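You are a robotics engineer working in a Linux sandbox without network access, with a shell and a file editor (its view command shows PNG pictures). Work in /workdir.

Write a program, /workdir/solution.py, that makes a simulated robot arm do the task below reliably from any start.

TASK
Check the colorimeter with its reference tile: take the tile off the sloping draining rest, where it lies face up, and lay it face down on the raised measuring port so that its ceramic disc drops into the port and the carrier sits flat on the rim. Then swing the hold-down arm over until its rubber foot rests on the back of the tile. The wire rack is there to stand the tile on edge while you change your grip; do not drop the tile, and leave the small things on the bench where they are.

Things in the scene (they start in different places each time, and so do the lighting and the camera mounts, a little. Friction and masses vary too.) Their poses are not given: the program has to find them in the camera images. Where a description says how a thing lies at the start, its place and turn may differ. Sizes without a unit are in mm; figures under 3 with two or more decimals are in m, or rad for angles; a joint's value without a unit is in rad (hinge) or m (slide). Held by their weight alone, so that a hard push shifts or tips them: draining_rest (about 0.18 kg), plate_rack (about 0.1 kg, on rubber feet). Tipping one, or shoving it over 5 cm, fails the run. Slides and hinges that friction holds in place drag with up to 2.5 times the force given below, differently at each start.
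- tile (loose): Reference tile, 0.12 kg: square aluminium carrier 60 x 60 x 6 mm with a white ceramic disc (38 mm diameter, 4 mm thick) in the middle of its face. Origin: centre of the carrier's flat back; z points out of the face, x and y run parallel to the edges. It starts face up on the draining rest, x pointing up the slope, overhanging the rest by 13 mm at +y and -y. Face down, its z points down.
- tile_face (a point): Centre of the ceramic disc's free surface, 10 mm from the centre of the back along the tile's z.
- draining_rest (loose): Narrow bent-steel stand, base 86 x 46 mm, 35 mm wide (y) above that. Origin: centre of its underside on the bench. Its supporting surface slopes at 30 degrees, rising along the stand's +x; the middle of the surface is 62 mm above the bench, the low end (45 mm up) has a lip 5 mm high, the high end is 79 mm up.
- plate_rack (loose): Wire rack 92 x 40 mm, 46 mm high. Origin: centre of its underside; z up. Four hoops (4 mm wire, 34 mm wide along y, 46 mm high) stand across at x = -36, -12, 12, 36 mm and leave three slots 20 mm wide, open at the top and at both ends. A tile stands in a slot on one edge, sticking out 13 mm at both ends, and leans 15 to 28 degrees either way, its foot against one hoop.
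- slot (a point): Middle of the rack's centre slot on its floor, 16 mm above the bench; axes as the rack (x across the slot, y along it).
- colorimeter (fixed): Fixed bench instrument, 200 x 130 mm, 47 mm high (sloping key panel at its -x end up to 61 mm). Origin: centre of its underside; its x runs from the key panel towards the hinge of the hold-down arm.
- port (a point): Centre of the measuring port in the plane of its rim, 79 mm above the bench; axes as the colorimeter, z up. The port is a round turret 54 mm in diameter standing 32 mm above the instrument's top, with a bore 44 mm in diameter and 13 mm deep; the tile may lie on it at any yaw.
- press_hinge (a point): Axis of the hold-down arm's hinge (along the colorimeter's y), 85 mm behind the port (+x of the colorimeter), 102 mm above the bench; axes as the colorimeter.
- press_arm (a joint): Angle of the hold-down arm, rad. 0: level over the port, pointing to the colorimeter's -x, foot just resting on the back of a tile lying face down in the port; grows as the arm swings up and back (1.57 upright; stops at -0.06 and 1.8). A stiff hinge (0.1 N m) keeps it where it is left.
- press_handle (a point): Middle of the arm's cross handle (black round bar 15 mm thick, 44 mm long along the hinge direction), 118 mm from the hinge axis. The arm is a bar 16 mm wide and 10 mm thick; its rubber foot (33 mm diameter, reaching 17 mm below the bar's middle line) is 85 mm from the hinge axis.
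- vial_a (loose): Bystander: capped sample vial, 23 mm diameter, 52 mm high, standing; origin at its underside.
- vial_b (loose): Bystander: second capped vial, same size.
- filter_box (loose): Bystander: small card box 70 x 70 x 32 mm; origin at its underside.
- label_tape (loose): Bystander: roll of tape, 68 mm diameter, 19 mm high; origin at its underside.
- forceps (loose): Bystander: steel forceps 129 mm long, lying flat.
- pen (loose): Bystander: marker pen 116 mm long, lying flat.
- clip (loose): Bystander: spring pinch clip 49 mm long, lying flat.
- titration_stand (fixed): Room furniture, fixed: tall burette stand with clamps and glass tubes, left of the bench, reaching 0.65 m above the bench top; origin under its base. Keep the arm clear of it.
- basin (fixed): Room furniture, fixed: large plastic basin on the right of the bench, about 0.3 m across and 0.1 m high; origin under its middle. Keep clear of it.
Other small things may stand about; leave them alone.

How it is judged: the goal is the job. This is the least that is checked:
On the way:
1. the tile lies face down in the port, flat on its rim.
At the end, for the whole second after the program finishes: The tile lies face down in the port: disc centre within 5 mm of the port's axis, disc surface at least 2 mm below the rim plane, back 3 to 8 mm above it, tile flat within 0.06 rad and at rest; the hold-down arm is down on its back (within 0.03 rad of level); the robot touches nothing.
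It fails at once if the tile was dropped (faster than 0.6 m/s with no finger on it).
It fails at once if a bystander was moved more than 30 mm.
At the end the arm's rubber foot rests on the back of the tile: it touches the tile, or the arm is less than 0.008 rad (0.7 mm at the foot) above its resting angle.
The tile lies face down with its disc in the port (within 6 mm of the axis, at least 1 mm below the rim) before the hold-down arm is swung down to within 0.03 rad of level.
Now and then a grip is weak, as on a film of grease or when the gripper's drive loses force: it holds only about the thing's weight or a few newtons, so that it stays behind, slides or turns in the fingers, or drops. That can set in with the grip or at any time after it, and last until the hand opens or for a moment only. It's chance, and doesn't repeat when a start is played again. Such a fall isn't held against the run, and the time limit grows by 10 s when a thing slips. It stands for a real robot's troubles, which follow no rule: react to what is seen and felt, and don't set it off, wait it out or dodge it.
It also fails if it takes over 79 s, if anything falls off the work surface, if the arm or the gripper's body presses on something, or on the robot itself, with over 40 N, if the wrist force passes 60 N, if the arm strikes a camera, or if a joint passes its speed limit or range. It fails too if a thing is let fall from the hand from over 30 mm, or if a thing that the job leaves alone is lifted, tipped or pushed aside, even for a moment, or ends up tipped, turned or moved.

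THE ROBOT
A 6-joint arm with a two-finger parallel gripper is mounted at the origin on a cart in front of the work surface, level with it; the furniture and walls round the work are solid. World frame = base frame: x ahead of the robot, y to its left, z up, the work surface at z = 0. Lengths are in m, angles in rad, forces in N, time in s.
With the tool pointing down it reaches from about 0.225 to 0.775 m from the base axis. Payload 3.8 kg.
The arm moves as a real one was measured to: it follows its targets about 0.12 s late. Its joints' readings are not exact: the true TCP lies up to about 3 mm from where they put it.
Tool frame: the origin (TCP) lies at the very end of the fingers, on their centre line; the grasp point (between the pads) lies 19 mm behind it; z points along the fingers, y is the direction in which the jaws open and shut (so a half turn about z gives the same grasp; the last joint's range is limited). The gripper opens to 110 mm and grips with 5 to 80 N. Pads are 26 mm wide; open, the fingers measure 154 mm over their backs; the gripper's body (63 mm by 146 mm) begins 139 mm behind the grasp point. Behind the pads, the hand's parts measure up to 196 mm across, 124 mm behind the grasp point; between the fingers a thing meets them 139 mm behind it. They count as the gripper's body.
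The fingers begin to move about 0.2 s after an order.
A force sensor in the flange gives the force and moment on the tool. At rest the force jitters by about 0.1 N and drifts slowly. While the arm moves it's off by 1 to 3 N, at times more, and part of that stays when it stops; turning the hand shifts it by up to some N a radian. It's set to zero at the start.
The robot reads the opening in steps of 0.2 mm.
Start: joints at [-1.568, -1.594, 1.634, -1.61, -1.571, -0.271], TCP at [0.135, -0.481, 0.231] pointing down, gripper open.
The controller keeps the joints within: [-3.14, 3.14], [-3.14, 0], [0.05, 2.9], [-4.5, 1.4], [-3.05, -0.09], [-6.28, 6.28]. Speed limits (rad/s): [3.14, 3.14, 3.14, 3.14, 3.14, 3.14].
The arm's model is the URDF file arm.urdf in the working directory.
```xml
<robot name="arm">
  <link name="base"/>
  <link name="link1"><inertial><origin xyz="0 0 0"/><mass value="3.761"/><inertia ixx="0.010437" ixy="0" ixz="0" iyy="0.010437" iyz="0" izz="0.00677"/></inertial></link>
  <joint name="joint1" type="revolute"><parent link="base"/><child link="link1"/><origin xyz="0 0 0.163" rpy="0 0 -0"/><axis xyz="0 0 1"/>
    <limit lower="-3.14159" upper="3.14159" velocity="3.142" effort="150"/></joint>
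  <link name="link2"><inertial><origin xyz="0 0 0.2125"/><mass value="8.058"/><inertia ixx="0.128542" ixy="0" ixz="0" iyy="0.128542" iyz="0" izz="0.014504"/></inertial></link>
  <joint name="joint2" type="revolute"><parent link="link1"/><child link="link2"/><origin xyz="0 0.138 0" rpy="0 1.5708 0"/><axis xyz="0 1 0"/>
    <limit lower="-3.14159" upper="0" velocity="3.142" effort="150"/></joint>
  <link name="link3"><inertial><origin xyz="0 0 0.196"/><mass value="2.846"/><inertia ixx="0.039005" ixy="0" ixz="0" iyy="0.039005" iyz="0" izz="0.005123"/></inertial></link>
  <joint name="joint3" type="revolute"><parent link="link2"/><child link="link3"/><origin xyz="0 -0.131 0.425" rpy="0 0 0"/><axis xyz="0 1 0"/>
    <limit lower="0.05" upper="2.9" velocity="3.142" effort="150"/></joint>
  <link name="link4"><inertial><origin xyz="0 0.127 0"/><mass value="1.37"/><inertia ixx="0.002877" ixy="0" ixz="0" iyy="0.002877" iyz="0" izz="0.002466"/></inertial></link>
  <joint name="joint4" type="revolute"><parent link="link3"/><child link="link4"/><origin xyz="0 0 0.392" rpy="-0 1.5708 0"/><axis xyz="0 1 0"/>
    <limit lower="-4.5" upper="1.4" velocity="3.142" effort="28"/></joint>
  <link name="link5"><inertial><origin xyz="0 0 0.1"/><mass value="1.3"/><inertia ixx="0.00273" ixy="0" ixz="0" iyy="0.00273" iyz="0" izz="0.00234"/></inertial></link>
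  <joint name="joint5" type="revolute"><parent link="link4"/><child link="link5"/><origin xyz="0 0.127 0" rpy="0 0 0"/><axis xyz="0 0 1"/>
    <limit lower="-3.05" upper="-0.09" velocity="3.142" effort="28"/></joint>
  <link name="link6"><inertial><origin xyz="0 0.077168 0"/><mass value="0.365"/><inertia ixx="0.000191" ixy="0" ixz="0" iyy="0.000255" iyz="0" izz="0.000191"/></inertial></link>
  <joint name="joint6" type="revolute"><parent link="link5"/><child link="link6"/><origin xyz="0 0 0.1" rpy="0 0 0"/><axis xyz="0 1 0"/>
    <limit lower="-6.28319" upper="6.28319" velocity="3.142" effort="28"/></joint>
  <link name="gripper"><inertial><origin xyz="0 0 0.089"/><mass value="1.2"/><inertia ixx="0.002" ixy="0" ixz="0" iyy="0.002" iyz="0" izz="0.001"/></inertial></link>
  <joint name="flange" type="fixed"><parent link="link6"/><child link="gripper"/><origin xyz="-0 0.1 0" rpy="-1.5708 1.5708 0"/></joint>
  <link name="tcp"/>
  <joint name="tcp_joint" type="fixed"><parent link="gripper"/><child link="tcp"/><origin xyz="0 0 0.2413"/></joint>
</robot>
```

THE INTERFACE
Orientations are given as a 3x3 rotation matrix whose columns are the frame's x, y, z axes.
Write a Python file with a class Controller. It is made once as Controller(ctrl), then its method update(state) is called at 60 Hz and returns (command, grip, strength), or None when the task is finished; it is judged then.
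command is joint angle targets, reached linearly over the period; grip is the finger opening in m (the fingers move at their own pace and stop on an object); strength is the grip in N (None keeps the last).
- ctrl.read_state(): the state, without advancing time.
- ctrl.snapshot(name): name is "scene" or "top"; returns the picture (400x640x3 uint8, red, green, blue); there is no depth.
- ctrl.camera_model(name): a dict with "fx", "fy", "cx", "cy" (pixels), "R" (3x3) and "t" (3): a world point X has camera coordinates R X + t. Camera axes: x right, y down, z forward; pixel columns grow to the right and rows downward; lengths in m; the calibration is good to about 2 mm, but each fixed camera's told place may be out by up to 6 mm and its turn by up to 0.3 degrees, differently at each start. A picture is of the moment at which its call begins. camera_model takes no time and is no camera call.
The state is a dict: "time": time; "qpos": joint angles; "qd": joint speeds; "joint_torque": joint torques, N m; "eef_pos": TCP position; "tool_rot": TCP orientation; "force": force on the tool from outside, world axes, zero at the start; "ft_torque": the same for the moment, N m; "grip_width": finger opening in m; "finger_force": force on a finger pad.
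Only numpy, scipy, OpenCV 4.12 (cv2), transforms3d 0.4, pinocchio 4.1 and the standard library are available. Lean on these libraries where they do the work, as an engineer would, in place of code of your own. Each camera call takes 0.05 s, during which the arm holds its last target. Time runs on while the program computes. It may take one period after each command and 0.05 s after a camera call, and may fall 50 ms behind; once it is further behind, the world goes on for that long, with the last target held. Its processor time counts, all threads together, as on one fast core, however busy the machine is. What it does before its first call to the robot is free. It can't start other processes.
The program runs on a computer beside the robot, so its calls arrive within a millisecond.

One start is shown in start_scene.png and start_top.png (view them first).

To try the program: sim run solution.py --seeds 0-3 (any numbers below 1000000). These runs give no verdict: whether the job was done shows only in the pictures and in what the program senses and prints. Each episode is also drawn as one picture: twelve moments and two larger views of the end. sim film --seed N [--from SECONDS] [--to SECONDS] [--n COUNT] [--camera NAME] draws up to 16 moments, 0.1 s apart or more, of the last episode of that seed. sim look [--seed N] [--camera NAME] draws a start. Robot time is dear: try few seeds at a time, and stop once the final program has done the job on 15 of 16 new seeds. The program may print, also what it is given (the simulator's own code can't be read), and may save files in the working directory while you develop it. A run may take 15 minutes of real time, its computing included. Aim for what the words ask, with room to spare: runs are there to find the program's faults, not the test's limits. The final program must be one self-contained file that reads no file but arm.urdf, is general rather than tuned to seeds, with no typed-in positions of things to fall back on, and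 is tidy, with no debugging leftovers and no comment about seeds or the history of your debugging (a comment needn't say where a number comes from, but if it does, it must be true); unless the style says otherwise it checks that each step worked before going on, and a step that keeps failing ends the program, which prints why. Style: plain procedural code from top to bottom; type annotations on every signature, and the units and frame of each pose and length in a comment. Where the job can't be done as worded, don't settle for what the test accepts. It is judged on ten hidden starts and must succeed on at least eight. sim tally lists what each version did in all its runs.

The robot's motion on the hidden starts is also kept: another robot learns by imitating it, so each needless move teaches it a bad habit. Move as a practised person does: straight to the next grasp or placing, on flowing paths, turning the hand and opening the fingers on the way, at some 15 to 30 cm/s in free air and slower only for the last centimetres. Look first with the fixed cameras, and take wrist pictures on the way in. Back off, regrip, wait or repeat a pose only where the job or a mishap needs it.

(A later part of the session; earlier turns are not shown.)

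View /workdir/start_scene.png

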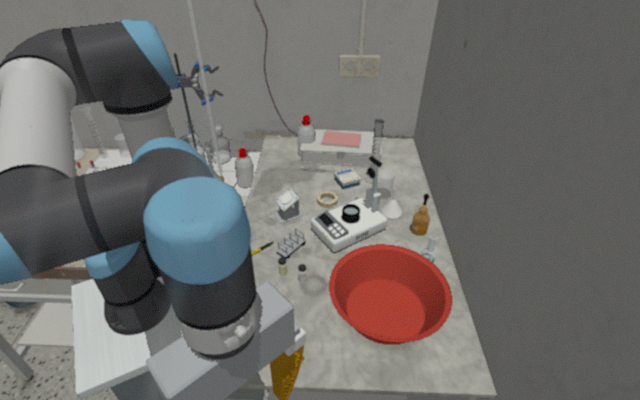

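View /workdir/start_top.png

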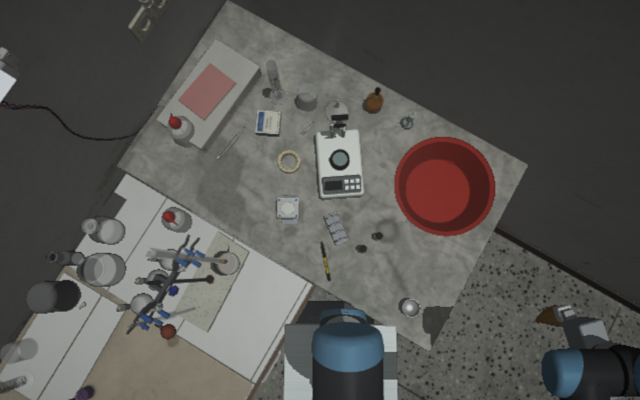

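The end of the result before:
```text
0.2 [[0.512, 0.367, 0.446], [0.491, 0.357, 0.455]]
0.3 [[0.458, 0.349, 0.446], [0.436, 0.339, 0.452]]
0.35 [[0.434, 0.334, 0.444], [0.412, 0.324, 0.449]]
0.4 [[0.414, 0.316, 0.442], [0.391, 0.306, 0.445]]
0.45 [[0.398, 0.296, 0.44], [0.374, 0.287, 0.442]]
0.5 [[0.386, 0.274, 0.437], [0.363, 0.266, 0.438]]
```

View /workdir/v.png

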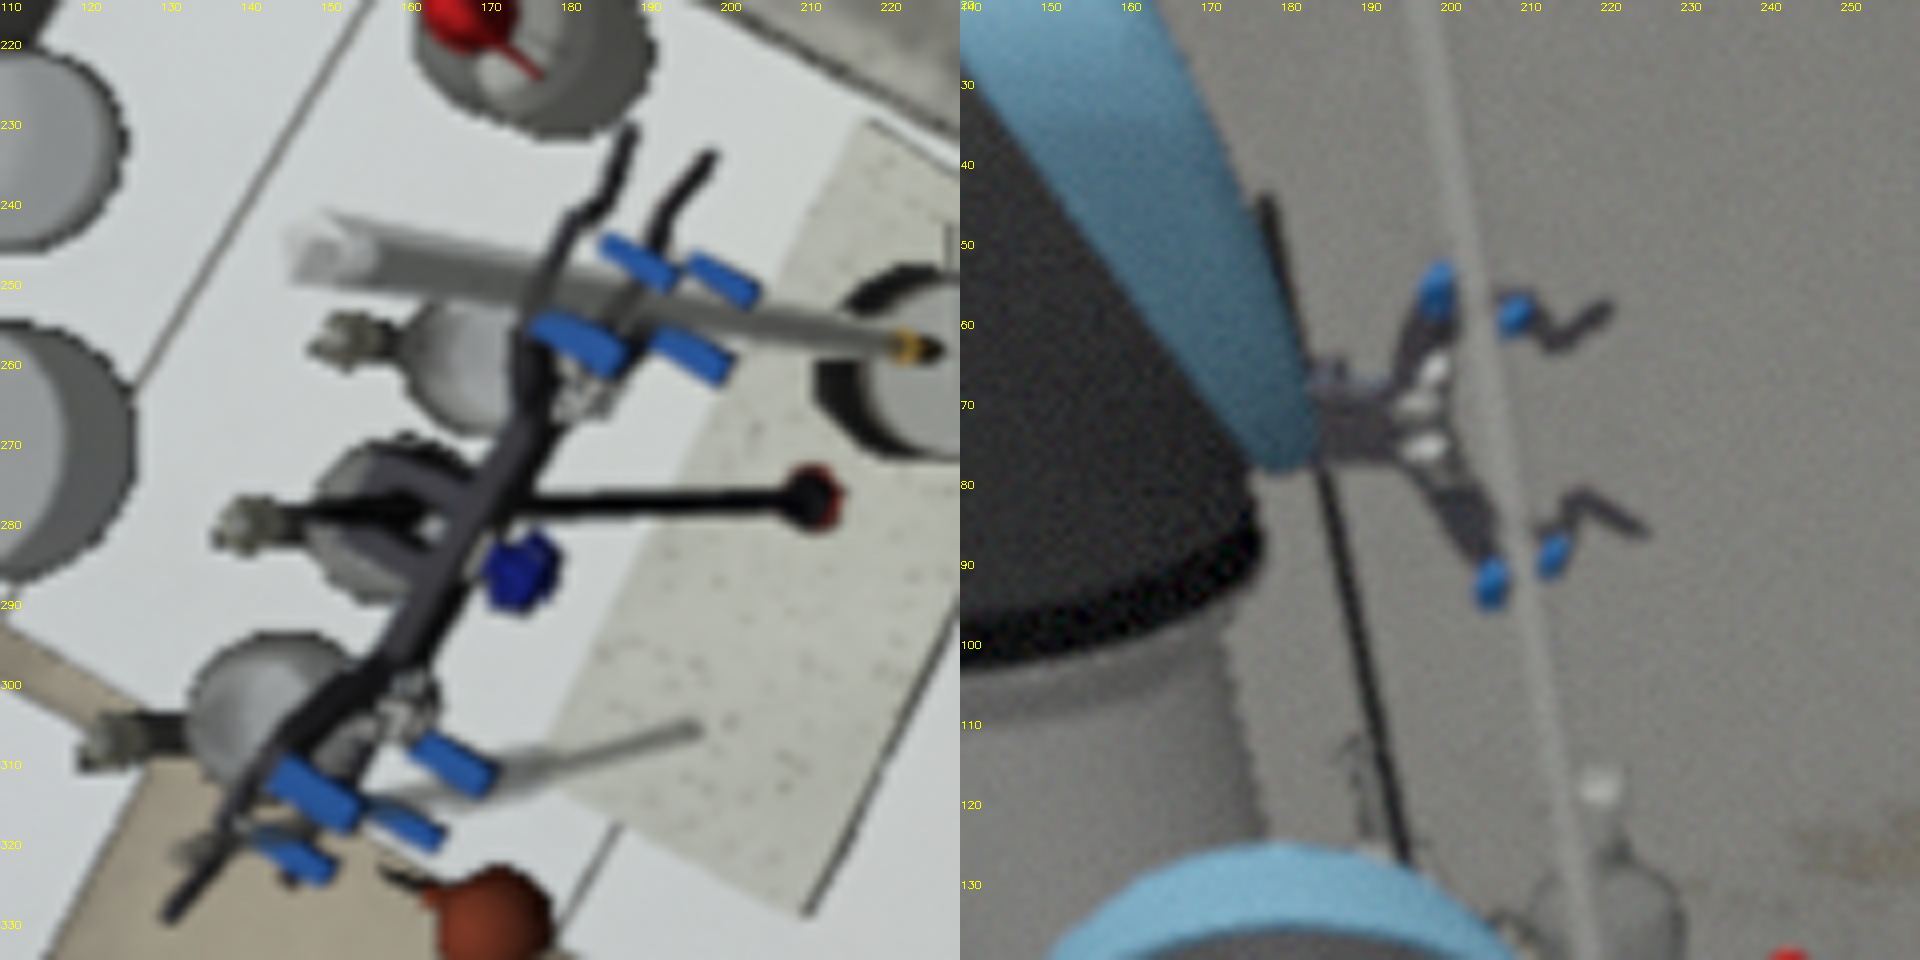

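```bash
cd /workdir; python - <<'E'
from lv import *
from ds import DS
d=DS[2]
def tri(a,b):
    X=cv2.triangulatePoints(camera_matrix(d['top_cam']),camera_matrix(d['scene_cam']),np.array(a,float),np.array(b,float)).ravel(); return (X[:3]/X[3]).round(3)
print(tri((187.5,229.5),(220,58)),tri((197.5,233),(224,86)),tri((188,246.5),(208,58)),tri((199,249),(212.5,88)),tri((181,257),(198,55)),tri((195,258),(205,92)),tri((203,251),(213,90)))
s=np.array([0.499,0.3621,0.0646+.045,0.0301,0.6283]); g=hand_for(raised(tile_in_slot([.459,.197],2.9368,.04,.0055),.07),np.array([0,0,0,0,-.5236-.6283]))
r=Run(None,{},np.zeros(6),np.tile(s,(20,1))); r.port=np.array([.6076,.069,.12]); r.rest=np.array([.5,.362,.03]); r.rack=np.array([.459,.197,-.2]); r.stand=np.array([.318,.33]); r.press_angle=1.5
for arc in (0,.025,.05,.09,.13,.18): print([round(crowding(obstacles(r),raised(s+u*(g-s),arc*np.sin(np.pi*u)),.048),3) for u in np.linspace(0,1,9)])
E
```

```text
[0.371 0.327 0.441] [0.371 0.327 0.361] [0.336 0.324 0.447] [0.335 0.323 0.364] [0.315 0.335 0.455] [0.316 0.335 0.351] [0.332 0.314 0.362]
[0.0, 0.0, 0.0, np.float64(0.022), np.float64(0.034), 0.0, 0.0, 0.0, 0.0]
[0.0, 0.0, 0.0, np.float64(0.022), np.float64(0.034), 0.0, 0.0, 0.0, 0.0]
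[0.0, 0.0, 0.0, np.float64(0.022), np.float64(0.034), 0.0, 0.0, 0.0, 0.0]
[0.0, 0.0, 0.0, np.float64(0.022), np.float64(0.034), 0.0, 0.0, 0.0, 0.0]
[0.0, 0.0, 0.0, np.float64(0.022), np.float64(0.034), 0.0, 0.0, 0.0, 0.0]
[0.0, 0.0, 0.0, np.float64(0.022), np.float64(0.034), 0.0, 0.0, 0.0, 0.0]
```

```bash
cd /workdir; python - <<'E'
s=open('a_head.py').read()
s=s.replace('''class Failure(Exception):
    """The job cannot go on; the message says why."""
''','''class Failure(Exception):
    """The job cannot go on; the message says why."""


class Mishap(Exception):
    """A step went wrong in a way that another try may put right; the message says how."""
''')
s=s.replace("SUPERSAMPLING = 5","SUPERSAMPLING = 4")
# evidence helper
a=s.index("def fit(views"); 
s=s[:a]+'''def rank(views: Sequence[View], shape: Shape, guesses: Sequence[Array], focus: Array) -> Work:
    """The misfit of each guess at the shape's parameters, all judged round the same focus points."""
    windows, misfits = [window_round(view, focus, 3) for view in views], []
    for guess in guesses:
        misfits.append(sum(misfit(view, shape(guess, eye_of(view.camera)), window)
                           for view, window in zip(views, windows)))
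        yield
    return np.array(misfits)


'''+s[a:]
# rest search uses rank
a=s.index("    starts = [place + (0, 0, turn)"); b=s.index('    note("rest"')
s=s[:a]+'''    trials = []
    for place in places:
        starts = [place + (0, 0, turn) for turn in np.arange(4) * np.pi / 2]
        trials += [finish(fit(views, rest_shape, start, PLANAR_STEP, PLANAR_SPREAD, 0)) for start in starts]
    trials.sort(key=lambda trial: -trial.evidence)
    places = [finish(fit(views[:1], rest_shape, trial.x, PLANAR_STEP, PLANAR_SPREAD, 4)).x for trial in trials[:5]]
    judged = [finish(fit(views, rest_shape, place, PLANAR_STEP, PLANAR_SPREAD, 0)) for place in places]
    best = max(judged, key=lambda trial: trial.evidence)
    found = finish(fit(views[:1], rest_shape, best.x, PLANAR_STEP, PLANAR_SPREAD))
'''+s[b:]
s=s.replace("""        starts = [place + (0, 0, turn) for turn in np.arange(4) * np.pi / 2]
        trials += [finish(fit(views, rest_shape, start, PLANAR_STEP, PLANAR_SPREAD, 0)) for start in starts]
""","""        starts = [place + (0, 0, turn) for turn in np.arange(4) * np.pi / 2]
        trials += [finish(fit(views, rest_shape, start, PLANAR_STEP, PLANAR_SPREAD, 0)) for start in starts]
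""")
a=s.index("def screw_score"); b=s.index("    def score(yaw: float) -> Array:\n        cells")
s=s[:a]+'''def dark_dots(view: View) -> Array:
    """How much darker each pixel is than its neighbours in every direction."""
    across, slant = np.zeros((5, 5), np.uint8), np.eye(5, dtype=np.uint8)
    across[2] = 1
    lines = (across, across.T.copy(), slant, slant[::-1].copy())
    return np.min([cv2.morphologyEx(log_grey(view), cv2.MORPH_BLACKHAT, line) for line in lines], 0)


def screw_score(top: View, dots: Array, screws: Callable[[float], Array]) -> Callable[[float], Array]:
    """For a yaw, how well four dots on plain ground match screws(yaw) round each grid point."""
    dots = np.sqrt(np.clip((cv2.dilate(dots, np.ones((3, 3))) + dots) / 2, 0, 0.12))
    edges = cv2.morphologyEx(log_grey(top), cv2.MORPH_GRADIENT, np.ones((3, 3)))
    heights = screws(0.0)[:, 2]
    maps = [on_grid(top, dots, z) for z in heights]
    rough = on_grid(top, cv2.GaussianBlur(np.sqrt(edges), (0, 0), 2), heights.mean())

'''+s[b:]
s=s.replace('''    score = screw_score(views[0], lambda yaw: apply(frame(*tile_on_rest(np.array([0, 0, yaw]))), TILE_SCREWS))
''','''    score = screw_score(views[0], dark_dots(views[0]),
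                        lambda yaw: apply(frame(*tile_on_rest(np.array([0, 0, yaw]))), TILE_SCREWS))
''')
s=s.replace("np.zeros(allowed.shape, np.float32), np.zeros(allowed.shape, np.float32)","np.full(allowed.shape, -1, np.float32), np.zeros(allowed.shape, np.float32)").replace("    best *= allowed\n","    best[~allowed] = -1\n").replace("cv2.circle(best, (column, row), 6, 0, -1)","cv2.circle(best, (column, row), 6, -1, -1)")
s=s.replace('''def orange(''','''def find_basin(top: View) -> Array | None:
    """The (x, y, radius) of the red basin's rim."""
    red, green, blue = top.image.transpose(2, 0, 1)
    reds = on_grid(top, np.uint8((red > 1.7 * green) & (red > 1.7 * blue)), BASIN_HEIGHT)
    outlines, _ = cv2.findContours(reds, cv2.RETR_EXTERNAL, cv2.CHAIN_APPROX_SIMPLE)
    if not outlines:
        return None
    (column, row), radius = cv2.minEnclosingCircle(max(outlines, key=cv2.contourArea))
    return np.array([GRID_X[0] + column * CELL, GRID_Y[0] + row * CELL, radius * CELL])


def orange(''')
s=s.replace("HANDLE_RADIUS = 0.118 ","BASIN_HEIGHT = 0.1\nHANDLE_RADIUS = 0.118 ")
a=s.index("def find_held_tile"); b=s.index("def without_fingers")
s=s[:a]+'''def find_held_tile(views: Sequence[View], held: Pose, offset: Array, doubtful: bool) -> Work:
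    """The tile's pose in the hand's frame, and the true hand's offset (world) from the joints' one.

    The expected pose is only refined, unless it is in doubt or the pictures speak against it:
    then all the ways in which the tile may have slid and turned between the pads are tried.
    """
    turn, opening = hand_frame(views[0].q)[:3, :3], views[0].opening
    views = [seen_from_hand(view) for view in views]

    def fingers(x: Array, eye: Array) -> Parts:
        return hand_parts(frame(*x), opening, eye, [(apply(frame(*x) @ frame(*held), TILE_BODY), 0)])

    shift = (yield from fit([orange(view) for view in views], fingers, offset @ turn, [0.001] * 3, [0.0005] * 3, 2)).x
    hand = frame(*shift)

    def both(x: Array, eye: Array) -> Parts:  # x: the tile's x, z and pitch in the hand's frame
        return hand_parts(hand, opening, eye, tile_parts(hand @ frame(x[0], 0, x[1], 0, x[2]), eye))

    def refine(start: Array, spread: tuple[float, float, float]) -> Work:
        return fit(views, both, start, (0.001, 0.001, 0.04), spread, 4,
                   focus=apply(hand @ frame(start[0], 0, start[1], 0, start[2]), TILE_BODY),
                   without=lambda _, eye: hand_parts(hand, opening, eye, []))

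    expected = held[[0, 2, 4]]
    found = yield from refine(expected, (0.001, 0.001, 0.006))
    around = cross_bar(0.045, 0.03, held[0], held[2]) + shift
    nudges = [(0, 0, 0), (0, 0, 0.3), (0, 0, -0.3)] + [(x, z, 0) for x, _, z in cross_bar(0.008, 0, 0, 0)[:8]]
    misfits = yield from rank(views, both, found.x + nudges, around)
    note("nudges", found, misfits[1:].min() - misfits[0])
    if doubtful or misfits[1:].min() - misfits[0] < 0.12 * found.evidence or found.evidence < 60:
        slides = [(x, z) for x in np.arange(-4, 5) * 0.006 for z in np.arange(-5, 4) * 0.006 if np.hypot(x, z) < 0.032]
        guesses = expected + [(x, z, pitch) for x, z in slides for pitch in np.arange(-4, 5) * 0.22]
        around = cross_bar(0.06, 0.03, held[0], held[2]) + shift
        misfits = yield from rank(views, both, guesses, around)
        rivals = [found.x]
        for guess in guesses[np.argsort(misfits)[:5]]:
            rivals.append((yield from refine(guess, (0.004, 0.004, 0.15))).x)
        misfits = yield from rank(views, both, rivals, around)
        note("rivals", misfits - misfits[0], rivals[misfits.argmin()] - expected)
        if misfits.min() < misfits[0] - 35:
            found = found._replace(x=rivals[misfits.argmin()])
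    return np.array([found.x[0], 0, found.x[1], 0, found.x[2]]), turn @ shift


def is_seated(views: Sequence[View], port: Array, tile: Pose) -> Work:
    """Whether the tile, let go at this pose, lies centred on the port, so with its disc in the bore."""
    def shape(x: Array, eye: Array) -> Parts:  # x: the tile's x, y and yaw
        lying = frame(x[0], x[1], PORT_HEIGHT + 0.003, x[2], np.pi)
        return relabelled(port_shape(port, eye)) + tile_parts(lying, eye)

    starts = tile[[0, 1, 3]] + np.pad(list(itertools.product((0, -0.006, 0.006), repeat=2)), ((0, 0), (0, 1)))
    misfits = yield from rank(views, shape, starts, cylinder(0.047, (PORT_HEIGHT,), *port[:2]))
    found = yield from fit(views, shape, starts[misfits.argmin()], PLANAR_STEP, (0.004, 0.004, 0.1), 5,
                           without=lambda _, eye: port_shape(port, eye))
    note("seated", found.x[:2] - port[:2], found.evidence)
    return found.evidence > 100 and np.linalg.norm(found.x[:2] - port[:2]) < 0.0033


def find_lost_tile(views: Sequence[View], before: Sequence[View], likely: list[Pose], scenery: Parts) -> Fit:
    """Fit (x, y, z, yaw, pitch, roll) of a tile that may lie anywhere.

    Tried are the likely poses and the places where four new dark dots show from the top.
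    views and before (pictures from the start) are top, scene, top, ... in turn.
    """
    def shape(x: Array, eye: Array) -> Parts:
        return scenery + tile_parts(frame(*x), eye)

    def refine(pictures: Sequence[View], start: Array, rounds: int) -> Fit:
        return finish(fit(pictures, shape, start, [0.001] * 3 + [0.04] * 3, [0.006] * 3 + [0.2] * 3, rounds,
                          focus=apply(frame(*start), TILE_BODY), without=lambda *_: scenery))

    def judged(start: Array, rounds: int) -> Fit:
        found = refine(views, start, rounds)
        if np.linalg.norm(found.x[:3] - likely[0][:3]) < 0.02:  # here it lay in the first pictures too
            return found
        earlier = [then._replace(clear=then.clear * now.clear) for now, then in zip(views, itertools.cycle(before))]
        return found._replace(evidence=found.evidence - max(0.0, refine(earlier, found.x, 0).evidence))

    starts, top = [np.r_[pose, 0] for pose in likely], views[-2]
    new_dots = (dark_dots(top) - cv2.dilate(dark_dots(before[0]), np.ones((3, 3)))) * top.clear
    for tilt in (0.0, 0.5, 0.85):
        middle = 0.005 + 0.03 * np.sin(tilt)
        score = screw_score(top, new_dots, lambda yaw: apply(frame(0, 0, middle, yaw, tilt), TILE_SCREWS))
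        for x, y, yaw in peaks(score, np.radians(np.arange(0, 180, 6)), IN_REACH, 2):
            pixel = project(top.camera, (x, y, middle))
            starts += [np.r_[at_height(top.camera, pixel, middle + support), yaw, pitch + face, 0]
                       for support in (0, 0.02, 0.045, PORT_HEIGHT) for pitch in {tilt, -tilt} for face in (0, np.pi)]
    trials = sorted((judged(start, 0) for start in starts), key=lambda trial: -trial.evidence)
    trials = [judged(trial.x, 5) for trial in trials[:6]]
    best = max(trials, key=lambda trial: trial.evidence)
    turned_over = judged(best.x + (0, 0, 0, 0, 0, np.pi), 3)
    note("lost", trials, turned_over)
    # A face has more labels to paint with than a back, so it must win clearly.
    return max(best, turned_over, key=lambda trial: trial.evidence - 25 * (frame(*trial.x)[2, 2] > 0.5))


'''+s[b:]
s=s.replace('''def tile_parts(''','''def relabelled(parts: Parts, by: int = 5) -> Parts:
    """The parts with labels that differ from the tile's."""
    return [(corners, label + by) for corners, label in parts]


def tile_parts(''')
open('a_head.py','w').write(s)

s=open('b_tail.py').read()
s=s.replace("    stand: Array | None = None   # x, y\n","    stand: Array | None = None   # x, y\n    basin: Array | None = None   # x, y, radius\n")
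s=s.replace("    held: Pose | None = None     # the tile's pose in the hand's frame while it is held\n","    held: Pose | None = None     # the tile's pose in the hand's frame while it is held\n    doubtful: bool = False       # whether there is reason to think that it has slipped there\n")
s=s.replace("np.radians(17)  #","np.radians(19)  #")
s=s.replace('''        boxes.append(block(frame(*run.stand), (-0.05, 0.05), 0.04, (0, 0.65)))
''','''        stand = frame(*run.stand) @ frame(y=0.075)  # the rest of it lies to the left of that tube
        boxes += [block(stand, (-0.08, 0.025), 0.1, (0, 0.65)), block(stand, (-0.08, 0.07), 0.105, (0.31, 0.5))]
    if run.basin is not None:
        radius = run.basin[2]
        boxes += [block(frame(*run.basin[:2], 0, yaw), (-radius, radius), radius / 2, (0, BASIN_HEIGHT))
                  for yaw in np.arange(3) * np.pi / 3]
''')
s=s.replace("(0.72, 0.77, 0.8, 0.83), (0.1, 0.16, 0.16, 0.23))","(0.72, 0.76, 0.8, 0.83), (0.06, 0.16, 0.16, 0.23))")
a=s.index("def plan_to_port"); b=s.index("# ------------------------------------------------------------------------------------- moving")
s=s[:a]+'''class Plan(NamedTuple):
    cost: float
    grasp: Pose   # of the hand
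    goal: Pose    # of the tile
    to_port: bool


def cheapest(plans: Iterable[Plan]) -> Plan:
    return min(plans, key=lambda plan: plan.cost, default=Plan(np.inf, np.zeros(5), np.zeros(5), False))


def plan_to_port(run: Run, tile: Pose, grasps: Iterable[Pose]) -> Plan:
    """The best of the grasps for taking the tile straight to the port, and at which yaw."""
    boxes, best = obstacles(run), cheapest([])
    for grasp in grasps:
        held = tile_in_hand(grasp, tile)
        if abs(np.pi + held[4]) > TILTS[-1]:
            continue
        picking = effort(boxes, grasp) if run.held is None else 0.0
        for yaw in run.port[2] + np.radians([0, -20, 20, -40, 40, -65, 65, -90, 90]):
            goal = tile_on_port(run.port, nearest_turn(yaw, tile[3]))
            cost = picking + 0.3 * (goal[3] - tile[3]) ** 2 + 1.0 * (yaw - run.port[2]) ** 2
            if cost < best.cost:
                best = cheapest([best, Plan(cost + effort(boxes, hand_for(goal, held)), grasp, goal, True)])
    return best


def plan_to_rack(run: Run, tile: Pose, grasps: Sequence[Pose]) -> Plan:
    """The same for the rack, with the tile facing either way; the cost covers the way on to the port."""
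    boxes, best = obstacles(run), cheapest([])
    for yaw in sorted((nearest_turn(run.rack[2] + turn, tile[3]) for turn in (0, np.pi)), key=lambda y: abs(y - tile[3])):
        turning = 1.0 + 0.5 * (yaw - tile[3]) ** 2
        if turning > best.cost:
            break
        goal, leaning = tile_in_slot(run.rack, yaw, SET_LEAN, SET_HEEL), tile_in_slot(run.rack, yaw, REST_LEAN, REST_HEEL)
        onward = plan_to_port(run, leaning, [grasp_of(leaning, tilt) for tilt in TILTS]).cost
        for grasp in grasps:
            release = hand_for(goal, tile_in_hand(grasp, tile))
            if abs(release[4]) <= TILTS[-1]:
                picking = effort(boxes, grasp) if run.held is None else 0.0
                best = cheapest([best, Plan(picking + effort(boxes, release) + turning + onward, grasp, goal, False)])
    return best


def plan_for(run: Run, tile: Pose, grasps: Sequence[Pose]) -> Plan:
    """Straight to the port if the hand can tilt enough for that in comfort, else by way of the rack."""
    direct = plan_to_port(run, tile, grasps)
    return direct if direct.cost < 12 else cheapest([direct, plan_to_rack(run, tile, grasps)])


def plan_pick(run: Run, tile: Pose) -> Plan:
    return plan_for(run, tile, [grasp_of(tile, tilt) for tilt in TILTS])


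def ways_to_hold(tile: Array, yaw_now: float) -> list[Pose]:
    """The poses that describe a tile (4x4) with a level pair of edges along y."""
    poses = []
    for quarter in range(4):
        _, y, z = (tile @ frame(yaw=quarter * np.pi / 2))[:3, :3].T
        yaw = nearest_turn(np.arctan2(-y[0], y[1]), yaw_now)
        pitch = nearest_turn(np.arctan2(z[0] * np.cos(yaw) + z[1] * np.sin(yaw), z[2]), -np.pi / 2)
        if abs(y[2]) < 0.45 and abs(pitch + np.pi / 2) < 2.3:
            poses.append(np.r_[tile[:3, 3], yaw, pitch])
    return poses


def litter_at_fingers(run: Run, tile: Pose) -> float:
    """A cost for things that the first top picture shows where the fingers would come down."""
    top = first_views(run)[0]
    edges = cv2.morphologyEx(log_grey(top), cv2.MORPH_GRADIENT, np.ones((3, 3)))
    spots = apply(frame(*tile[:4]), box(np.linspace(-0.016, 0.016, 7), (-0.052, -0.044, -0.036, 0.036, 0.044, 0.052), (0,)))
    columns, rows = np.round(project(top.camera, spots)).astype(int).T
    return 20.0 * np.mean(edges[rows, columns] > 0.2) if tile[2] < 0.04 else 0.0


def point_on(start: Pose, goal: Pose, bulge: Array, share: float) -> Pose:
    return start + share * (goal - start) + np.r_[bulge, 0, 0] * np.sin(np.pi * share)


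BULGES = sorted((np.array([x, y, z]) for x, y in ((0, 0), (0.05, -0.03), (0, -0.06), (0.08, -0.08), (-0.05, 0))
                 for z in (0, 0.025, 0.05, 0.09, 0.14)), key=np.linalg.norm)


def clear_bulge(run: Run, goal: Pose) -> Array:
    """The least bulge (m) of the straight path that takes the robot, and what it holds, clear to the goal."""
    boxes, start = obstacles(run), run.aims[-1]
    count = 3 + int(np.linalg.norm((goal - start) * (1, 1, 1, 0.15, 0.25)) / 0.03)
    shares = sorted(np.linspace(0, 1, count)[1:-1], key=lambda share: abs(share - 0.5))
    best, least = None, MARGIN
    at_ends = max(crowding(boxes, end, run.opening, run.held) for end in (start, goal))
    for bulge in BULGES:
        depth = 0.0
        for share in shares:
            depth = max(depth, crowding(boxes, point_on(start, goal, bulge, share), run.opening, run.held))
            if depth >= max(least, at_ends + 0.001):
                break
        else:
            best, least = bulge, depth
            if depth <= at_ends:
                break
    note("arc", best, least, at_ends)
    if best is None:
        raise Failure("there is no clear path for the arm")
    return best


'''+s[b:]
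s=s.replace("+ 0.012\n    points","+ MARGIN\n    points")
s=s.replace("WIDE, NARROW =","SET_HEEL, REST_HEEL = 0.0078, 0.0095  # the foot of its back from the slot's middle, likewise\nMARGIN = 0.012              # kept round the gripper's body and the wrist\nWIDE, NARROW =")
a=s.index("def tick("); b=s.index("def hold(")
s=s[:a]+'''def tick(run: Run, aim: Pose) -> Steps:
    """One control period: watch the grip, go on with the computation in hand, command the smoothed aim."""
    if run.held is not None:
        run.doubtful |= run.state["finger_force"] < 0.6 * GRIP_FORCE
        if run.state["grip_width"] < SHUT + 0.002:
            run.held = None
            raise Mishap("the tile slipped out of the fingers")
    deadline = time.process_time() + WORK_SLICE
    while run.work is not None and time.process_time() < deadline:
        try:
            next(run.work)
        except StopIteration as done:
            run.work, run.result = None, done.value
    run.aims = np.vstack([run.aims[1:], aim])
    q = solve_joints(SMOOTHING @ run.aims - np.r_[run.offset, 0, 0], run.q)
    if q is None or np.abs(q - run.q).max() > 2.9 * PERIOD:
        raise Failure("the arm cannot follow the planned path")
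    run.q = q
    yield q, run.opening, GRIP_FORCE


def path_to(run: Run, goal: Pose, speed: float, bulge: Array = np.zeros(3)) -> list[Pose]:
    """One aim per period on the way to the goal, as fast as the speed, the turn and the joints allow."""
    start, shares = run.aims[-1], np.linspace(0, 1, 9)
    marks, joints = np.array([point_on(start, goal, bulge, share) for share in shares]), [run.q]
    for mark in marks:
        joints.append(solve_joints(mark - np.r_[run.offset, 0, 0], joints[-1]))
        if joints[-1] is None:
            raise Failure("the planned path is out of reach")
    legs = np.diff(marks, axis=0)
    seconds = np.max([np.linalg.norm(legs[:, :3], axis=1) / speed, np.linalg.norm(legs[:, 3:], axis=1) / TURN_SPEED,
                      np.abs(np.diff(joints[1:], axis=0)).max(1) / JOINT_SPEED], axis=0)
    times = np.r_[0, np.cumsum(seconds + 1e-6)]
    moments = np.linspace(0, times[-1], 2 + int(times[-1] / PERIOD))[1:]
    return [point_on(start, goal, bulge, share) for share in np.interp(moments, times, shares)]


def glide(run: Run, goal: Pose, speed: float, bulge: Array = np.zeros(3)) -> Steps:
    """Aim along to the goal. The arm trails behind, so that the next move flows out of this one."""
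    for aim in path_to(run, goal, speed, bulge):
        yield from tick(run, aim)


def travel(run: Run, goal: Pose) -> Steps:
    yield from glide(run, goal, FREE_SPEED, clear_bulge(run, goal))


'''+s[b:]
s=s.replace("TURN_SPEED = 1.0    # rad/s","TURN_SPEED = 1.25   # rad/s of the hand\nJOINT_SPEED = 2.0   # rad/s\nGRIP_FORCE = 25.0   # N\nSHUT = 0.048        # the opening ordered for a grip; the fingers reach it only without the tile")
s=s.replace("    strength: float = 25.0       # ordered grip force\n","")
s=s.replace('''def tile_in_hand(''','''def first_views(run: Run) -> list[View]:
    """The pictures from before the first move, with the cameras as now calibrated."""
    return [view._replace(camera=camera) for view, camera in zip(run.raw_views, run.cameras.values())]


def tile_in_hand(''').replace("    first_views: list[View] = field(default_factory=list)       # top and scene, before any move","    raw_views: list[View] = field(default_factory=list)  # top and scene before any move, cameras as told")
s=s.replace("run.first_views","run.raw_views").replace("[view._replace(camera=camera) for view, camera in zip(run.raw_views, run.cameras.values())]\n    port =","first_views(run)\n    port =")
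s=s.replace("    run.stand = find_stand(*views)\n","    run.stand, run.basin = find_stand(*views), find_basin(views[0])\n")
a=s.index("def lower_until_touch"); b=s.index("# ------------------------------------------------------------------------------------ the job")
s=s[:a]+'''def lower_until_touch(run: Run, way: Sequence[tuple[Pose, float]], push: float, settle: float = 0.35) -> Steps:
    """Go through the (pose, speed) pairs, and stop where the upward force rises by `push`.

    The arm is given `settle` seconds to catch up at the end. Returns whether it touched.
    """
    forces = [run.state["force"][2]]
    for i, (goal, speed) in enumerate(way):
        for aim in path_to(run, goal, speed) + [goal] * round(settle / PERIOD) * (i == len(way) - 1):
            yield from tick(run, aim)
            forces.append(run.state["force"][2])
            if forces[-1] - np.median(forces[-45:]) > push:
                run.aims[:], run.q = hand_now(run), np.asarray(run.state["qpos"])
                return True
    return False


'''+s[b:]
a=s.index("def refine_rack"); b=s.index("def pushing(")
s=s[:a]+'''def refine_rack(run: Run, views: list[View]) -> Work:
    """Fit the rack again, from where it was thought to be."""
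    views = [without_fingers(view, run.offset) for view in views]
    found = yield from fit(views, rack_shape, run.rack, PLANAR_STEP, PLANAR_SPREAD, 5)
    note("rack again", found.x - run.rack, found.evidence)
    if found.evidence > 200:
        run.rack = found.x


def pick_up(run: Run, grasp: Pose) -> Steps:
    """Take the tile at this hand pose."""
    apart = apply(np.linalg.inv(frame(*run.aims[-1])), grasp[:3])
    if np.linalg.norm(apart) < 0.035 and abs(apart[1]) < 0.004 and abs(grasp[3] - run.aims[-1, 3]) < 0.1:
        yield from glide(run, grasp, NEAR_SPEED)  # the open fingers are still on both sides of the tile
        yield from hold(run, 0.2)
    else:
        if run.aims[-1, 2] < 0.1:
            yield from glide(run, raised(run.aims[-1], 0.07), LIFT_SPEED)
        run.opening = NARROW if run.calibrated else WIDE
        yield from travel(run, raised(grasp, max(0.09, 0.12 - grasp[2])))
        if not run.calibrated:
            yield from glide_and_look(run, raised(grasp, 0.04), 0.09, lambda views: calibrate_on_fingers(run, views), 0.3)
            offset, scene = yield from outcome(run)
            set_offset(run, offset)
            run.work = refine_rack(run, [*first_views(run), scene])
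            grasp = grasp_of(run.tile, grasp[4])
        yield from go_down_to(run, grasp)
    run.opening = SHUT
    yield from hold(run, 0.25)
    yield from hold(run, 1.0, lambda: run.state["finger_force"] > 0.8 * GRIP_FORCE or run.state["grip_width"] < SHUT + 0.002)
    note("closed", run.state["grip_width"], run.state["finger_force"])
    if not -0.007 < run.state["grip_width"] - TILE_WIDTH < 0.003:
        raise Mishap("the fingers did not close on the tile's edges")
    run.held, run.doubtful = tile_in_hand(hand_now(run), run.tile), False


def go_down_to(run: Run, grasp: Pose) -> Steps:
    """Lower the open fingers round the tile; for one that lies on the bench, until they touch that."""
    if grasp[2] > run.tile[2] + 0.004:
        way = [(raised(grasp, 0.03), LIFT_SPEED), (raised(grasp, 0.006), 0.05), (raised(grasp, -0.008), TOUCH_SPEED)]
        touched = yield from lower_until_touch(run, way, 4.0)
        note("bench touch", touched, hand_now(run)[2] - grasp[2])
        yield from glide(run, raised(run.aims[-1], 0.001), 0.05)
    else:
        touched = yield from lower_until_touch(run, [(raised(grasp, 0.02), NEAR_SPEED), (grasp, 0.07)], 7.0, 0.2)
    if touched and hand_now(run)[2] > grasp[2] + 0.006:
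        raise Mishap("the fingers met something on the way down to the tile")


def carry_to(run: Run, above: Pose) -> Steps:
    """Lift the tile and carry it to this pose, then see how it is held while starting down."""
    yield from glide(run, raised(run.aims[-1], max(0.04, 0.11 - run.aims[-1, 2])), LIFT_SPEED)
    yield from travel(run, hand_for(above, run.held))
    expected = run.held
    yield from glide_and_look(run, raised(run.aims[-1], -0.025), 0.05,
                              lambda views: find_held_tile(views, expected, run.offset, run.doubtful), 0.25)
    held, offset = yield from outcome(run)
    note("held", held - expected, offset)
    set_offset(run, offset)
    run.held, run.doubtful = held, False
    if abs(held[4] - expected[4]) > 0.2:
        raise Mishap("the tile has turned in the fingers")
    if np.linalg.norm(held[:3] - expected[:3]) > 0.007:
        yield from glide(run, hand_for(raised(above, -0.02), held), NEAR_SPEED)


def set_down(run: Run, way: Sequence[tuple[Pose, float]], goal: Pose, place: str) -> Steps:
    """Lower the tile through the (pose, speed) pairs, feel for its support at the goal, and let go."""
    way = [*way, (raised(goal, -0.006), TOUCH_SPEED)]
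    touched = yield from lower_until_touch(run, [(hand_for(tile, run.held), speed) for tile, speed in way], 4.0)
    tile = tile_for(hand_now(run), run.held)
    note("touch", place, touched, tile[2] - goal[2])
    if tile[2] - goal[2] > 0.012:
        run.doubtful = True
        raise Mishap(f"the tile was stopped short of {place}")
    run.tile, run.held, run.opening = tile, None, NARROW
    yield from hold(run, 1.0, lambda: run.state["grip_width"] > TILE_WIDTH + 0.004)


def stand_in_rack(run: Run, yaw: float) -> Steps:
    """Stand the held tile in the middle slot: in upright, then tipped towards its face."""
    yield from outcome(run)
    upright, leaning = tile_in_slot(run.rack, yaw, 0.04, 0.0055), tile_in_slot(run.rack, yaw, SET_LEAN, SET_HEEL)
    yield from carry_to(run, raised(upright, 0.068))
    way = [(raised(upright, 0.035), 0.05), (raised(upright, 0.018), 0.055), (raised(leaning, 0.005), 0.04)]
    yield from set_down(run, way, leaning, "the rack's floor")
    run.tile = tile_in_slot(run.rack, yaw, REST_LEAN, REST_HEEL)


def lay_on_port(run: Run, yaw: float) -> Steps:
    """Lay the held tile on the port, and see from on the way to the handle that it is seated."""
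    seated = tile_on_port(run.port, yaw)
    yield from carry_to(run, raised(seated, 0.052))
    yield from set_down(run, [(raised(seated, 0.02), 0.05), (raised(seated, 0.006), 0.045)], seated, "the port")
    yield from glide_and_look(
        run, raised(run.aims[-1], 0.07), 0.14,
        lambda views: is_seated([without_fingers(view, run.offset) for view in views], run.port, run.tile), 0.42)
    run.opening = 0.0
    behind = pushing(run, run.press_angle)
    yield from travel(run, np.r_[apply(frame(*behind[:4]), (-0.045, 0, 0.045)), behind[3:]])
    if not (yield from outcome(run)):
        raise Mishap("the tile is not centred on the port")


def look_for_tile(run: Run) -> Steps:
    """Find the tile after a mishap, and return the best plan for it.

    The hand rises a little for the pictures, and moves aside only if they do not settle it.
    """
    run.opening, views = NARROW, []
    yield from hold(run, 1.0, lambda: run.state["grip_width"] > NARROW - 0.005)
    yield from glide(run, raised(run.aims[-1], max(0.0, 0.15 - run.aims[-1, 2])), LIFT_SPEED)
    for certain in (300, 120):
        if views:
            bearing = np.arctan2(run.aims[-1, 1], run.aims[-1, 0]) - 0.65
            yield from travel(run, np.array([0.42 * np.cos(bearing), 0.42 * np.sin(bearing), 0.25, bearing, 0]))
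        yield from hold(run, 0.6)
        views += [take_view(run, name) for name in BLUR]
        note("views", views)
        found = locate_tile(run, [without_fingers(view, run.offset) for view in views])
        if found.evidence > certain:
            break
    else:
        raise Failure("the tile is nowhere to be seen")
    finish(refine_rack(run, views))
    options = [(plan_pick(run, tile), tile) for tile in ways_to_hold(frame(*found.x), 0.0)]
    if not options:
        raise Failure("the tile lies too askew to be gripped by its edges")
    plan, run.tile = min(options, key=lambda option: option[0].cost + litter_at_fingers(run, option[1]))
    return plan


def locate_tile(run: Run, views: list[View]) -> Fit:
    """Search the pictures for the tile, trying first where it is likely to be."""
    likely = [tile_on_rest(run.rest), run.tile, tile_on_port(run.port, run.tile[3])]
    for turn, slot in itertools.product((0, np.pi), (-0.024, 0, 0.024)):
        middle = apply(frame(*run.rack[:2], 0, run.rack[2]), (slot, 0, 0))
        likely += [tile_in_slot(middle, run.rack[2] + turn, lean, heel) for lean, heel in ((REST_LEAN, REST_HEEL), (-0.45, -0.004))]
    eye = eye_of(run.cameras["top"])
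    scenery = (relabelled(port_shape(run.port, eye)) + relabelled(rack_shape(run.rack, eye), 8)
               + relabelled(placed(frame(*run.rest[:2], 0, run.rest[2]), REST), 8))
    return find_lost_tile(views, first_views(run), likely, scenery)


'''+s[b:]
s=s.replace("def pushing(run: Run, angle: float, yaw: float)","def pushing(run: Run, angle: float)").replace("    share = angle / run.press_angle\n","    share, yaw = angle / run.press_angle, nearest_turn(run.port[2], run.aims[-1, 3])\n")
s=s.replace("NEAR_SPEED = 0.10 ","LIFT_SPEED = 0.16   # m/s straight up or down\nNEAR_SPEED = 0.10 ")
s=s.replace('''    if "top" not in pixels:
        return None
''','''    if "top" not in pixels:
        raise Failure("the fingers are not to be seen, so the cameras cannot be calibrated")
''')
a=s.index("def swing_arm_down"); b=s.index("class Controller")
s=s[:a]+'''def swing_arm_down(run: Run) -> Steps:
    """From just in front of the handle, push the arm over until its foot is felt to rest on the tile."""
    behind = pushing(run, run.press_angle)
    behind[:3] = apply(frame(*behind[:4]), (0.012, 0, 0))
    yield from glide(run, raised(behind, 0.034), 0.2)
    yield from glide(run, behind, 0.14)
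    for angle in np.linspace(run.press_angle, 0.25, 12):
        yield from glide(run, pushing(run, angle), 0.16)
    level = pushing(run, 0.0)
    touched = yield from lower_until_touch(run, [(pushing(run, 0.04), 0.07), (raised(level, -0.009), TOUCH_SPEED)], 6.0)
    short = hand_now(run)[2] - level[2]
    note("press touch", touched, short)
    yield from glide(run, raised(run.aims[-1], 0.05), LIFT_SPEED)
    yield from hold(run, 0.45)
    if not touched or short > 0.004:
        raise Failure("the hold-down arm was not felt to stop at the height of a seated tile")


def job(run: Run) -> Steps:
    survey(run)
    mishaps, lost = 0, False
    for _ in range(10):
        try:
            if run.held is not None:
                hand = run.aims[-1]
                plan = plan_for(run, tile_for(hand, run.held), [hand])
            else:
                plan = (yield from look_for_tile(run)) if lost else plan_pick(run, run.tile)
            note("plan", *plan)
            if plan.cost > 40:
                raise Failure("there is no room for the hand to move the tile on")
            if run.held is None:
                yield from pick_up(run, plan.grasp)
            if plan.to_port:
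                yield from lay_on_port(run, plan.goal[3])
                break
            yield from stand_in_rack(run, plan.goal[3])
            lost = False
        except Mishap as mishap:
            mishaps, lost, run.work = mishaps + 1, True, None
            print(f"At {run.state['time']:.1f} s {mishap}.")
            if mishaps > 4:
                raise Failure(f"too many tries went wrong; in the last, {mishap}") from None
    else:
        raise Failure("the tile cannot be turned far enough to reach the port")
    yield from swing_arm_down(run)
    note("views", [take_view(run, name) for name in BLUR])
    print("Done: the tile is on the port and the hold-down arm rests on it.")


'''+s[b:]
open('b_tail.py','w').write(s)
E
sh build.sh
cat > t4.py <<'E'
from dev import *
import dev,sys
from ds import TILE,RACK as RK,PORT
L=[]
dev.note=lambda *a:L.append(a)
TY=[27,12,21,22,-12,15,2,24,38,42,-7,-25,13,-17,21,-20]; RY=[47,12,-28,-9,-19,18,-12,26,-11,15,48,-7,-6,-19,12,20]; PY=[-.07,0,.07,.2,0,.14,.12,.04,0,.12,.17,.13,0,0,.03,.15]
rng=np.random.default_rng(int(sys.argv[1])); N=int(sys.argv[2])
def layouts():
    if N==0:
        for k in range(16): yield np.r_[PORT[k][:2],PY[k]],np.r_[TILE[k][:2],np.radians(TY[k])],np.r_[RK[k][:2],np.radians(RY[k])]
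    n=0
    while n<N:
        p=rng.uniform((.46,-.07,-.1),(.61,.07,.22)); t=rng.uniform((.44,.16,-.5),(.65,.37,.8)); r=rng.uniform((.40,.06,-.52),(.61,.22,.87))
        if np.hypot(*t[:2])>.70 or np.linalg.norm(t[:2]-r[:2])<.082 or r[1]-p[1]<.11 or t[1]-p[1]<.15 or t[0]*.5+t[1]*0>1 or t[1]>.36+(t[0]-.49)*.3 or (t[1]>.25 and t[0]<.47): continue
        n+=1; yield p,t,r
for k,(p,t,rk) in enumerate(layouts()):
    r=Run(None,{},np.array([-1.568,-1.594,1.634,-1.61,-1.571,-.271]),np.zeros((20,5))); r.port,r.rest,r.rack=p,t,rk; r.stand=np.array([.318,.33]); r.press_angle=1.6; r.basin=np.array([.51,-.28,.14]); r.aims[:]=(.135,-.481,.25,-1.297,0); L.clear()
    def go(h,travel=True):
        P=path_to(r,h,.27,clear_bulge(r,h) if travel else np.zeros(3))
        for a in P[::5]+[h]: r.q=solve_joints(a,r.q)
        r.aims[:]=h
    err=''; B=obstacles(r); cr=[]
    try:
        t0=time.time(); tile=tile_on_rest(t); p1=plan_pick(r,tile); t1=time.time()
        r.opening=WIDE; go(raised(p1.grasp,.09)); go(raised(p1.grasp,.045),0); r.held=tile_in_hand(p1.grasp,tile); r.opening=SHUT; rel=hand_for(p1.goal,r.held)
        go(hand_for(raised(tile_in_slot(rk,p1.goal[3],.04,.0055),.068),r.held)); go(rel,0); r.held=None
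        tile=tile_in_slot(rk,p1.goal[3],REST_LEAN,REST_HEEL); t2=time.time(); p2=plan_pick(r,tile); t3=time.time(); go(p2.grasp,0); r.held=tile_in_hand(p2.grasp,tile); go(raised(p2.grasp,.065),0)
        fin=hand_for(p2.goal,r.held); cr=[round(crowding(B,h,NARROW)*1e3) for h in(p1.grasp,rel,p2.grasp,fin)]
        go(raised(fin,.052)); go(fin,0); r.held=None; go(raised(fin,.07),0); r.opening=0; b=pushing(r,1.6); go(np.r_[apply(frame(*b[:4]),(-.045,0,.045)),b[3:]]); go(pushing(r,1.6),0)
        if not p2.to_port: err='RACK AGAIN'
    except Failure as e: err=str(e)+str(len(L))
    if N==0 or err or max(cr)>6: print(k,'' if N==0 else np.r_[p,t,rk].round(2).tolist(),round(p1.cost,1),round(p2.cost,1),np.degrees([p1.grasp[4],p1.goal[3],p2.grasp[4],p2.goal[3]]).round(),cr,[None if a[1] is None else (a[1].tolist(),round(float(a[2]),3)) for a in L if a[1] is None or a[1].any() or a[2]>0],round(t1-t0,2),round(t3-t2,2),err)
    elif abs(p1.goal[3])>1.5: print(k,'flip')
E
export OMP_NUM_THREADS=1; python t4.py 0 0; python t4.py 1 100
```

```text
0  2.6 0.7 [24. 47. 36. 16.] [0, 0, 0, 0] [([0.05, -0.03, 0.0], 0.0), ([0.0, 0.0, 0.025], 0.0)] 0.11 0.06 
1  2.0 0.5 [36. 12. 36.  0.] [0, 0, 0, 0] [([0.0, 0.0, 0.025], 0.0)] 0.09 0.06 
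2  7.0 2.7 [ 44. 152.  20.  44.] [0, 0, 0, 0] [([0.05, -0.03, 0.0], 0.0), ([0.0, 0.0, 0.025], 0.0), ([0.0, 0.0, 0.025], 0.0)] 0.16 0.04 
3  2.2 0.6 [36. -9. 32. 11.] [0, 0, 0, 0] [([0.0, 0.0, 0.025], 0.0)] 0.09 0.08 
4  3.8 0.5 [ 24. -19.  36.   0.] [0, 3, 0, 0] [([0.0, 0.0, 0.025], 0.0), ([0.0, 0.0, 0.025], 0.0)] 0.11 0.07 
5  2.0 0.5 [36. 18. 36.  8.] [0, 0, 0, 0] [([0.05, -0.03, 0.0], 0.0), ([0.0, 0.0, 0.025], 0.0)] 0.11 0.06 
6  2.9 0.5 [ 40. -12.  36.   7.] [0, 2, 0, 0] [([0.05, -0.03, 0.0], 0.0), ([0.0, 0.0, 0.025], 0.0)] 0.11 0.07 
7  5.1 3.6 [36. 26. 12.  2.] [0, 0, 3, 0] [([0.0, 0.0, 0.025], 0.0)] 0.09 0.04 
8  2.5 0.5 [ 28. -11.  36.   0.] [0, 0, 0, 0] [([0.0, 0.0, 0.025], 0.0)] 0.11 0.06 
9  2.2 0.5 [36. 15. 32.  7.] [0, 0, 0, 0] [([-0.05, 0.0, 0.0], 0.0), ([0.0, 0.0, 0.025], 0.0)] 0.09 0.05 
10  2.7 0.6 [28. 48. 36. 10.] [0, 0, 0, 0] [([0.0, 0.0, 0.025], 0.0)] 0.1 0.05 
11  2.4 0.9 [36. -7. 24.  7.] [0, 0, 0, 0] [([0.0, 0.0, 0.025], 0.0)] 0.09 0.05 
12  2.1 0.5 [36. -6. 36.  0.] [0, 0, 0, 0] [([0.0, 0.0, 0.025], 0.0)] 0.09 0.12 
13  5.1 0.5 [ 20. -19.  36.   0.] [0, 5, 0, 0] [([0.0, 0.0, 0.025], 0.0)] 0.1 0.06 
14  2.0 0.5 [36. 12. 36.  2.] [0, 0, 0, 0] [([0.0, 0.0, 0.025], 0.0), ([0.0, 0.0, 0.025], 0.0)] 0.09 0.05 
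15  2.3 0.5 [36. 20. 36.  9.] [0, 0, 0, 0] [([0.0, 0.0, 0.025], 0.0)] 0.09 0.07 
2 [0.61, -0.04, -0.02, 0.46, 0.21, 0.49, 0.55, 0.08, 0.0] 11.5 5.3 [52.  0. 24. -1.] [0, 8, 9, 0] [([0.0, 0.0, 0.025], 0.0)] 0.18 0.09 
11 [0.5, -0.03, 0.16, 0.6, 0.19, 0.55, 0.57, 0.09, 0.35] 10.7 3.4 [20. 20. 32.  9.] [0, 10, 6, 0] [([-0.05, 0.0, 0.0], 0.0), ([0.0, 0.0, 0.025], 0.0), ([-0.05, 0.0, 0.14], 0.0), ([0.0, 0.0, 0.025], 0.0)] 0.2 0.06 
18 [0.48, 0.06, -0.05, 0.6, 0.23, -0.03, 0.52, 0.21, -0.52] 13.2 3.1 [ 28. 150.  16.  37.] [0, 10, 0, 0] [([0.0, 0.0, 0.14], 0.006), ([-0.05, 0.0, 0.0], 0.003), ([-0.05, 0.0, 0.0], 0.0), ([0.0, 0.0, 0.025], 0.0)] 0.17 0.03 
21 flip
26 [0.54, -0.0, -0.03, 0.53, 0.34, -0.0, 0.51, 0.21, -0.2] 8.3 0.5 [ 32. -11.  36.  -2.] [4, 8, 0, 0] [([0.05, -0.03, 0.0], 0.0), ([0.0, 0.0, 0.025], 0.0)] 0.18 0.05 
30 [0.59, 0.03, -0.04, 0.57, 0.33, 0.71, 0.43, 0.19, 0.56] 8.6 2.0 [ 20. 212.  36. 318.] [0, 0, 0, 0] [([0.05, -0.03, 0.0], 0.0), ([0.0, 0.0, 0.025], 0.0)] 0.16 0.05 the planned path is out of reach4
32 [0.54, 0.01, 0.1, 0.53, 0.35, 0.59, 0.6, 0.13, 0.49] 8.1 2.1 [24. 28. 36.  6.] [0, 8, 3, 0] [([-0.05, 0.0, 0.025], 0.0), ([0.0, 0.0, 0.025], 0.0)] 0.16 0.05 
35 [0.49, 0.06, 0.21, 0.59, 0.34, -0.15, 0.54, 0.21, -0.46] 16.7 2.5 [ 24. 154.  20.  52.] [0, 17, 0, 0] [([0.05, -0.03, 0.09], 0.005), ([-0.05, 0.0, 0.025], 0.0), ([0.0, 0.0, 0.025], 0.0)] 0.13 0.04 
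36 flip
53 [0.5, 0.05, 0.2, 0.47, 0.25, 0.05, 0.57, 0.17, 0.05] 15.9 6.1 [36.  3. 32. 11.] [0, 17, 11, 0] [([-0.05, 0.0, 0.14], 0.008), ([0.0, 0.0, 0.025], 0.0)] 0.23 0.06 
54 [0.52, 0.0, 0.02, 0.54, 0.3, 0.53, 0.41, 0.12, 0.34] 7.9 1.2 [36. 20. 44.  1.] [2, 9, 1, 0] [([0.0, 0.0, 0.025], 0.0)] 0.19 0.07 
56 [0.51, 0.0, 0.15, 0.58, 0.35, 0.14, 0.55, 0.2, -0.37] 15.5 2.4 [ 24. 159.  24.  49.] [0, 16, 0, 0] [([-0.05, 0.0, 0.0], 0.0), ([0.0, 0.0, 0.025], 0.0)] 0.2 0.05 
64 flip
65 [0.56, -0.05, -0.03, 0.62, 0.18, 0.45, 0.41, 0.14, 0.35] 7.7 0.6 [36. 20. 36. -2.] [11, 0, 0, 0] [([0.0, 0.0, 0.025], 0.0)] 0.22 0.07 
66 flip
78 [0.53, 0.0, -0.1, 0.61, 0.24, 0.1, 0.43, 0.12, 0.11] 16.6 6.9 [32.  6. 24. -6.] [4, 12, 12, 0] [([0.0, 0.0, 0.025], 0.0)] 0.19 0.05 
84 flip
87 flip
93 flip
```

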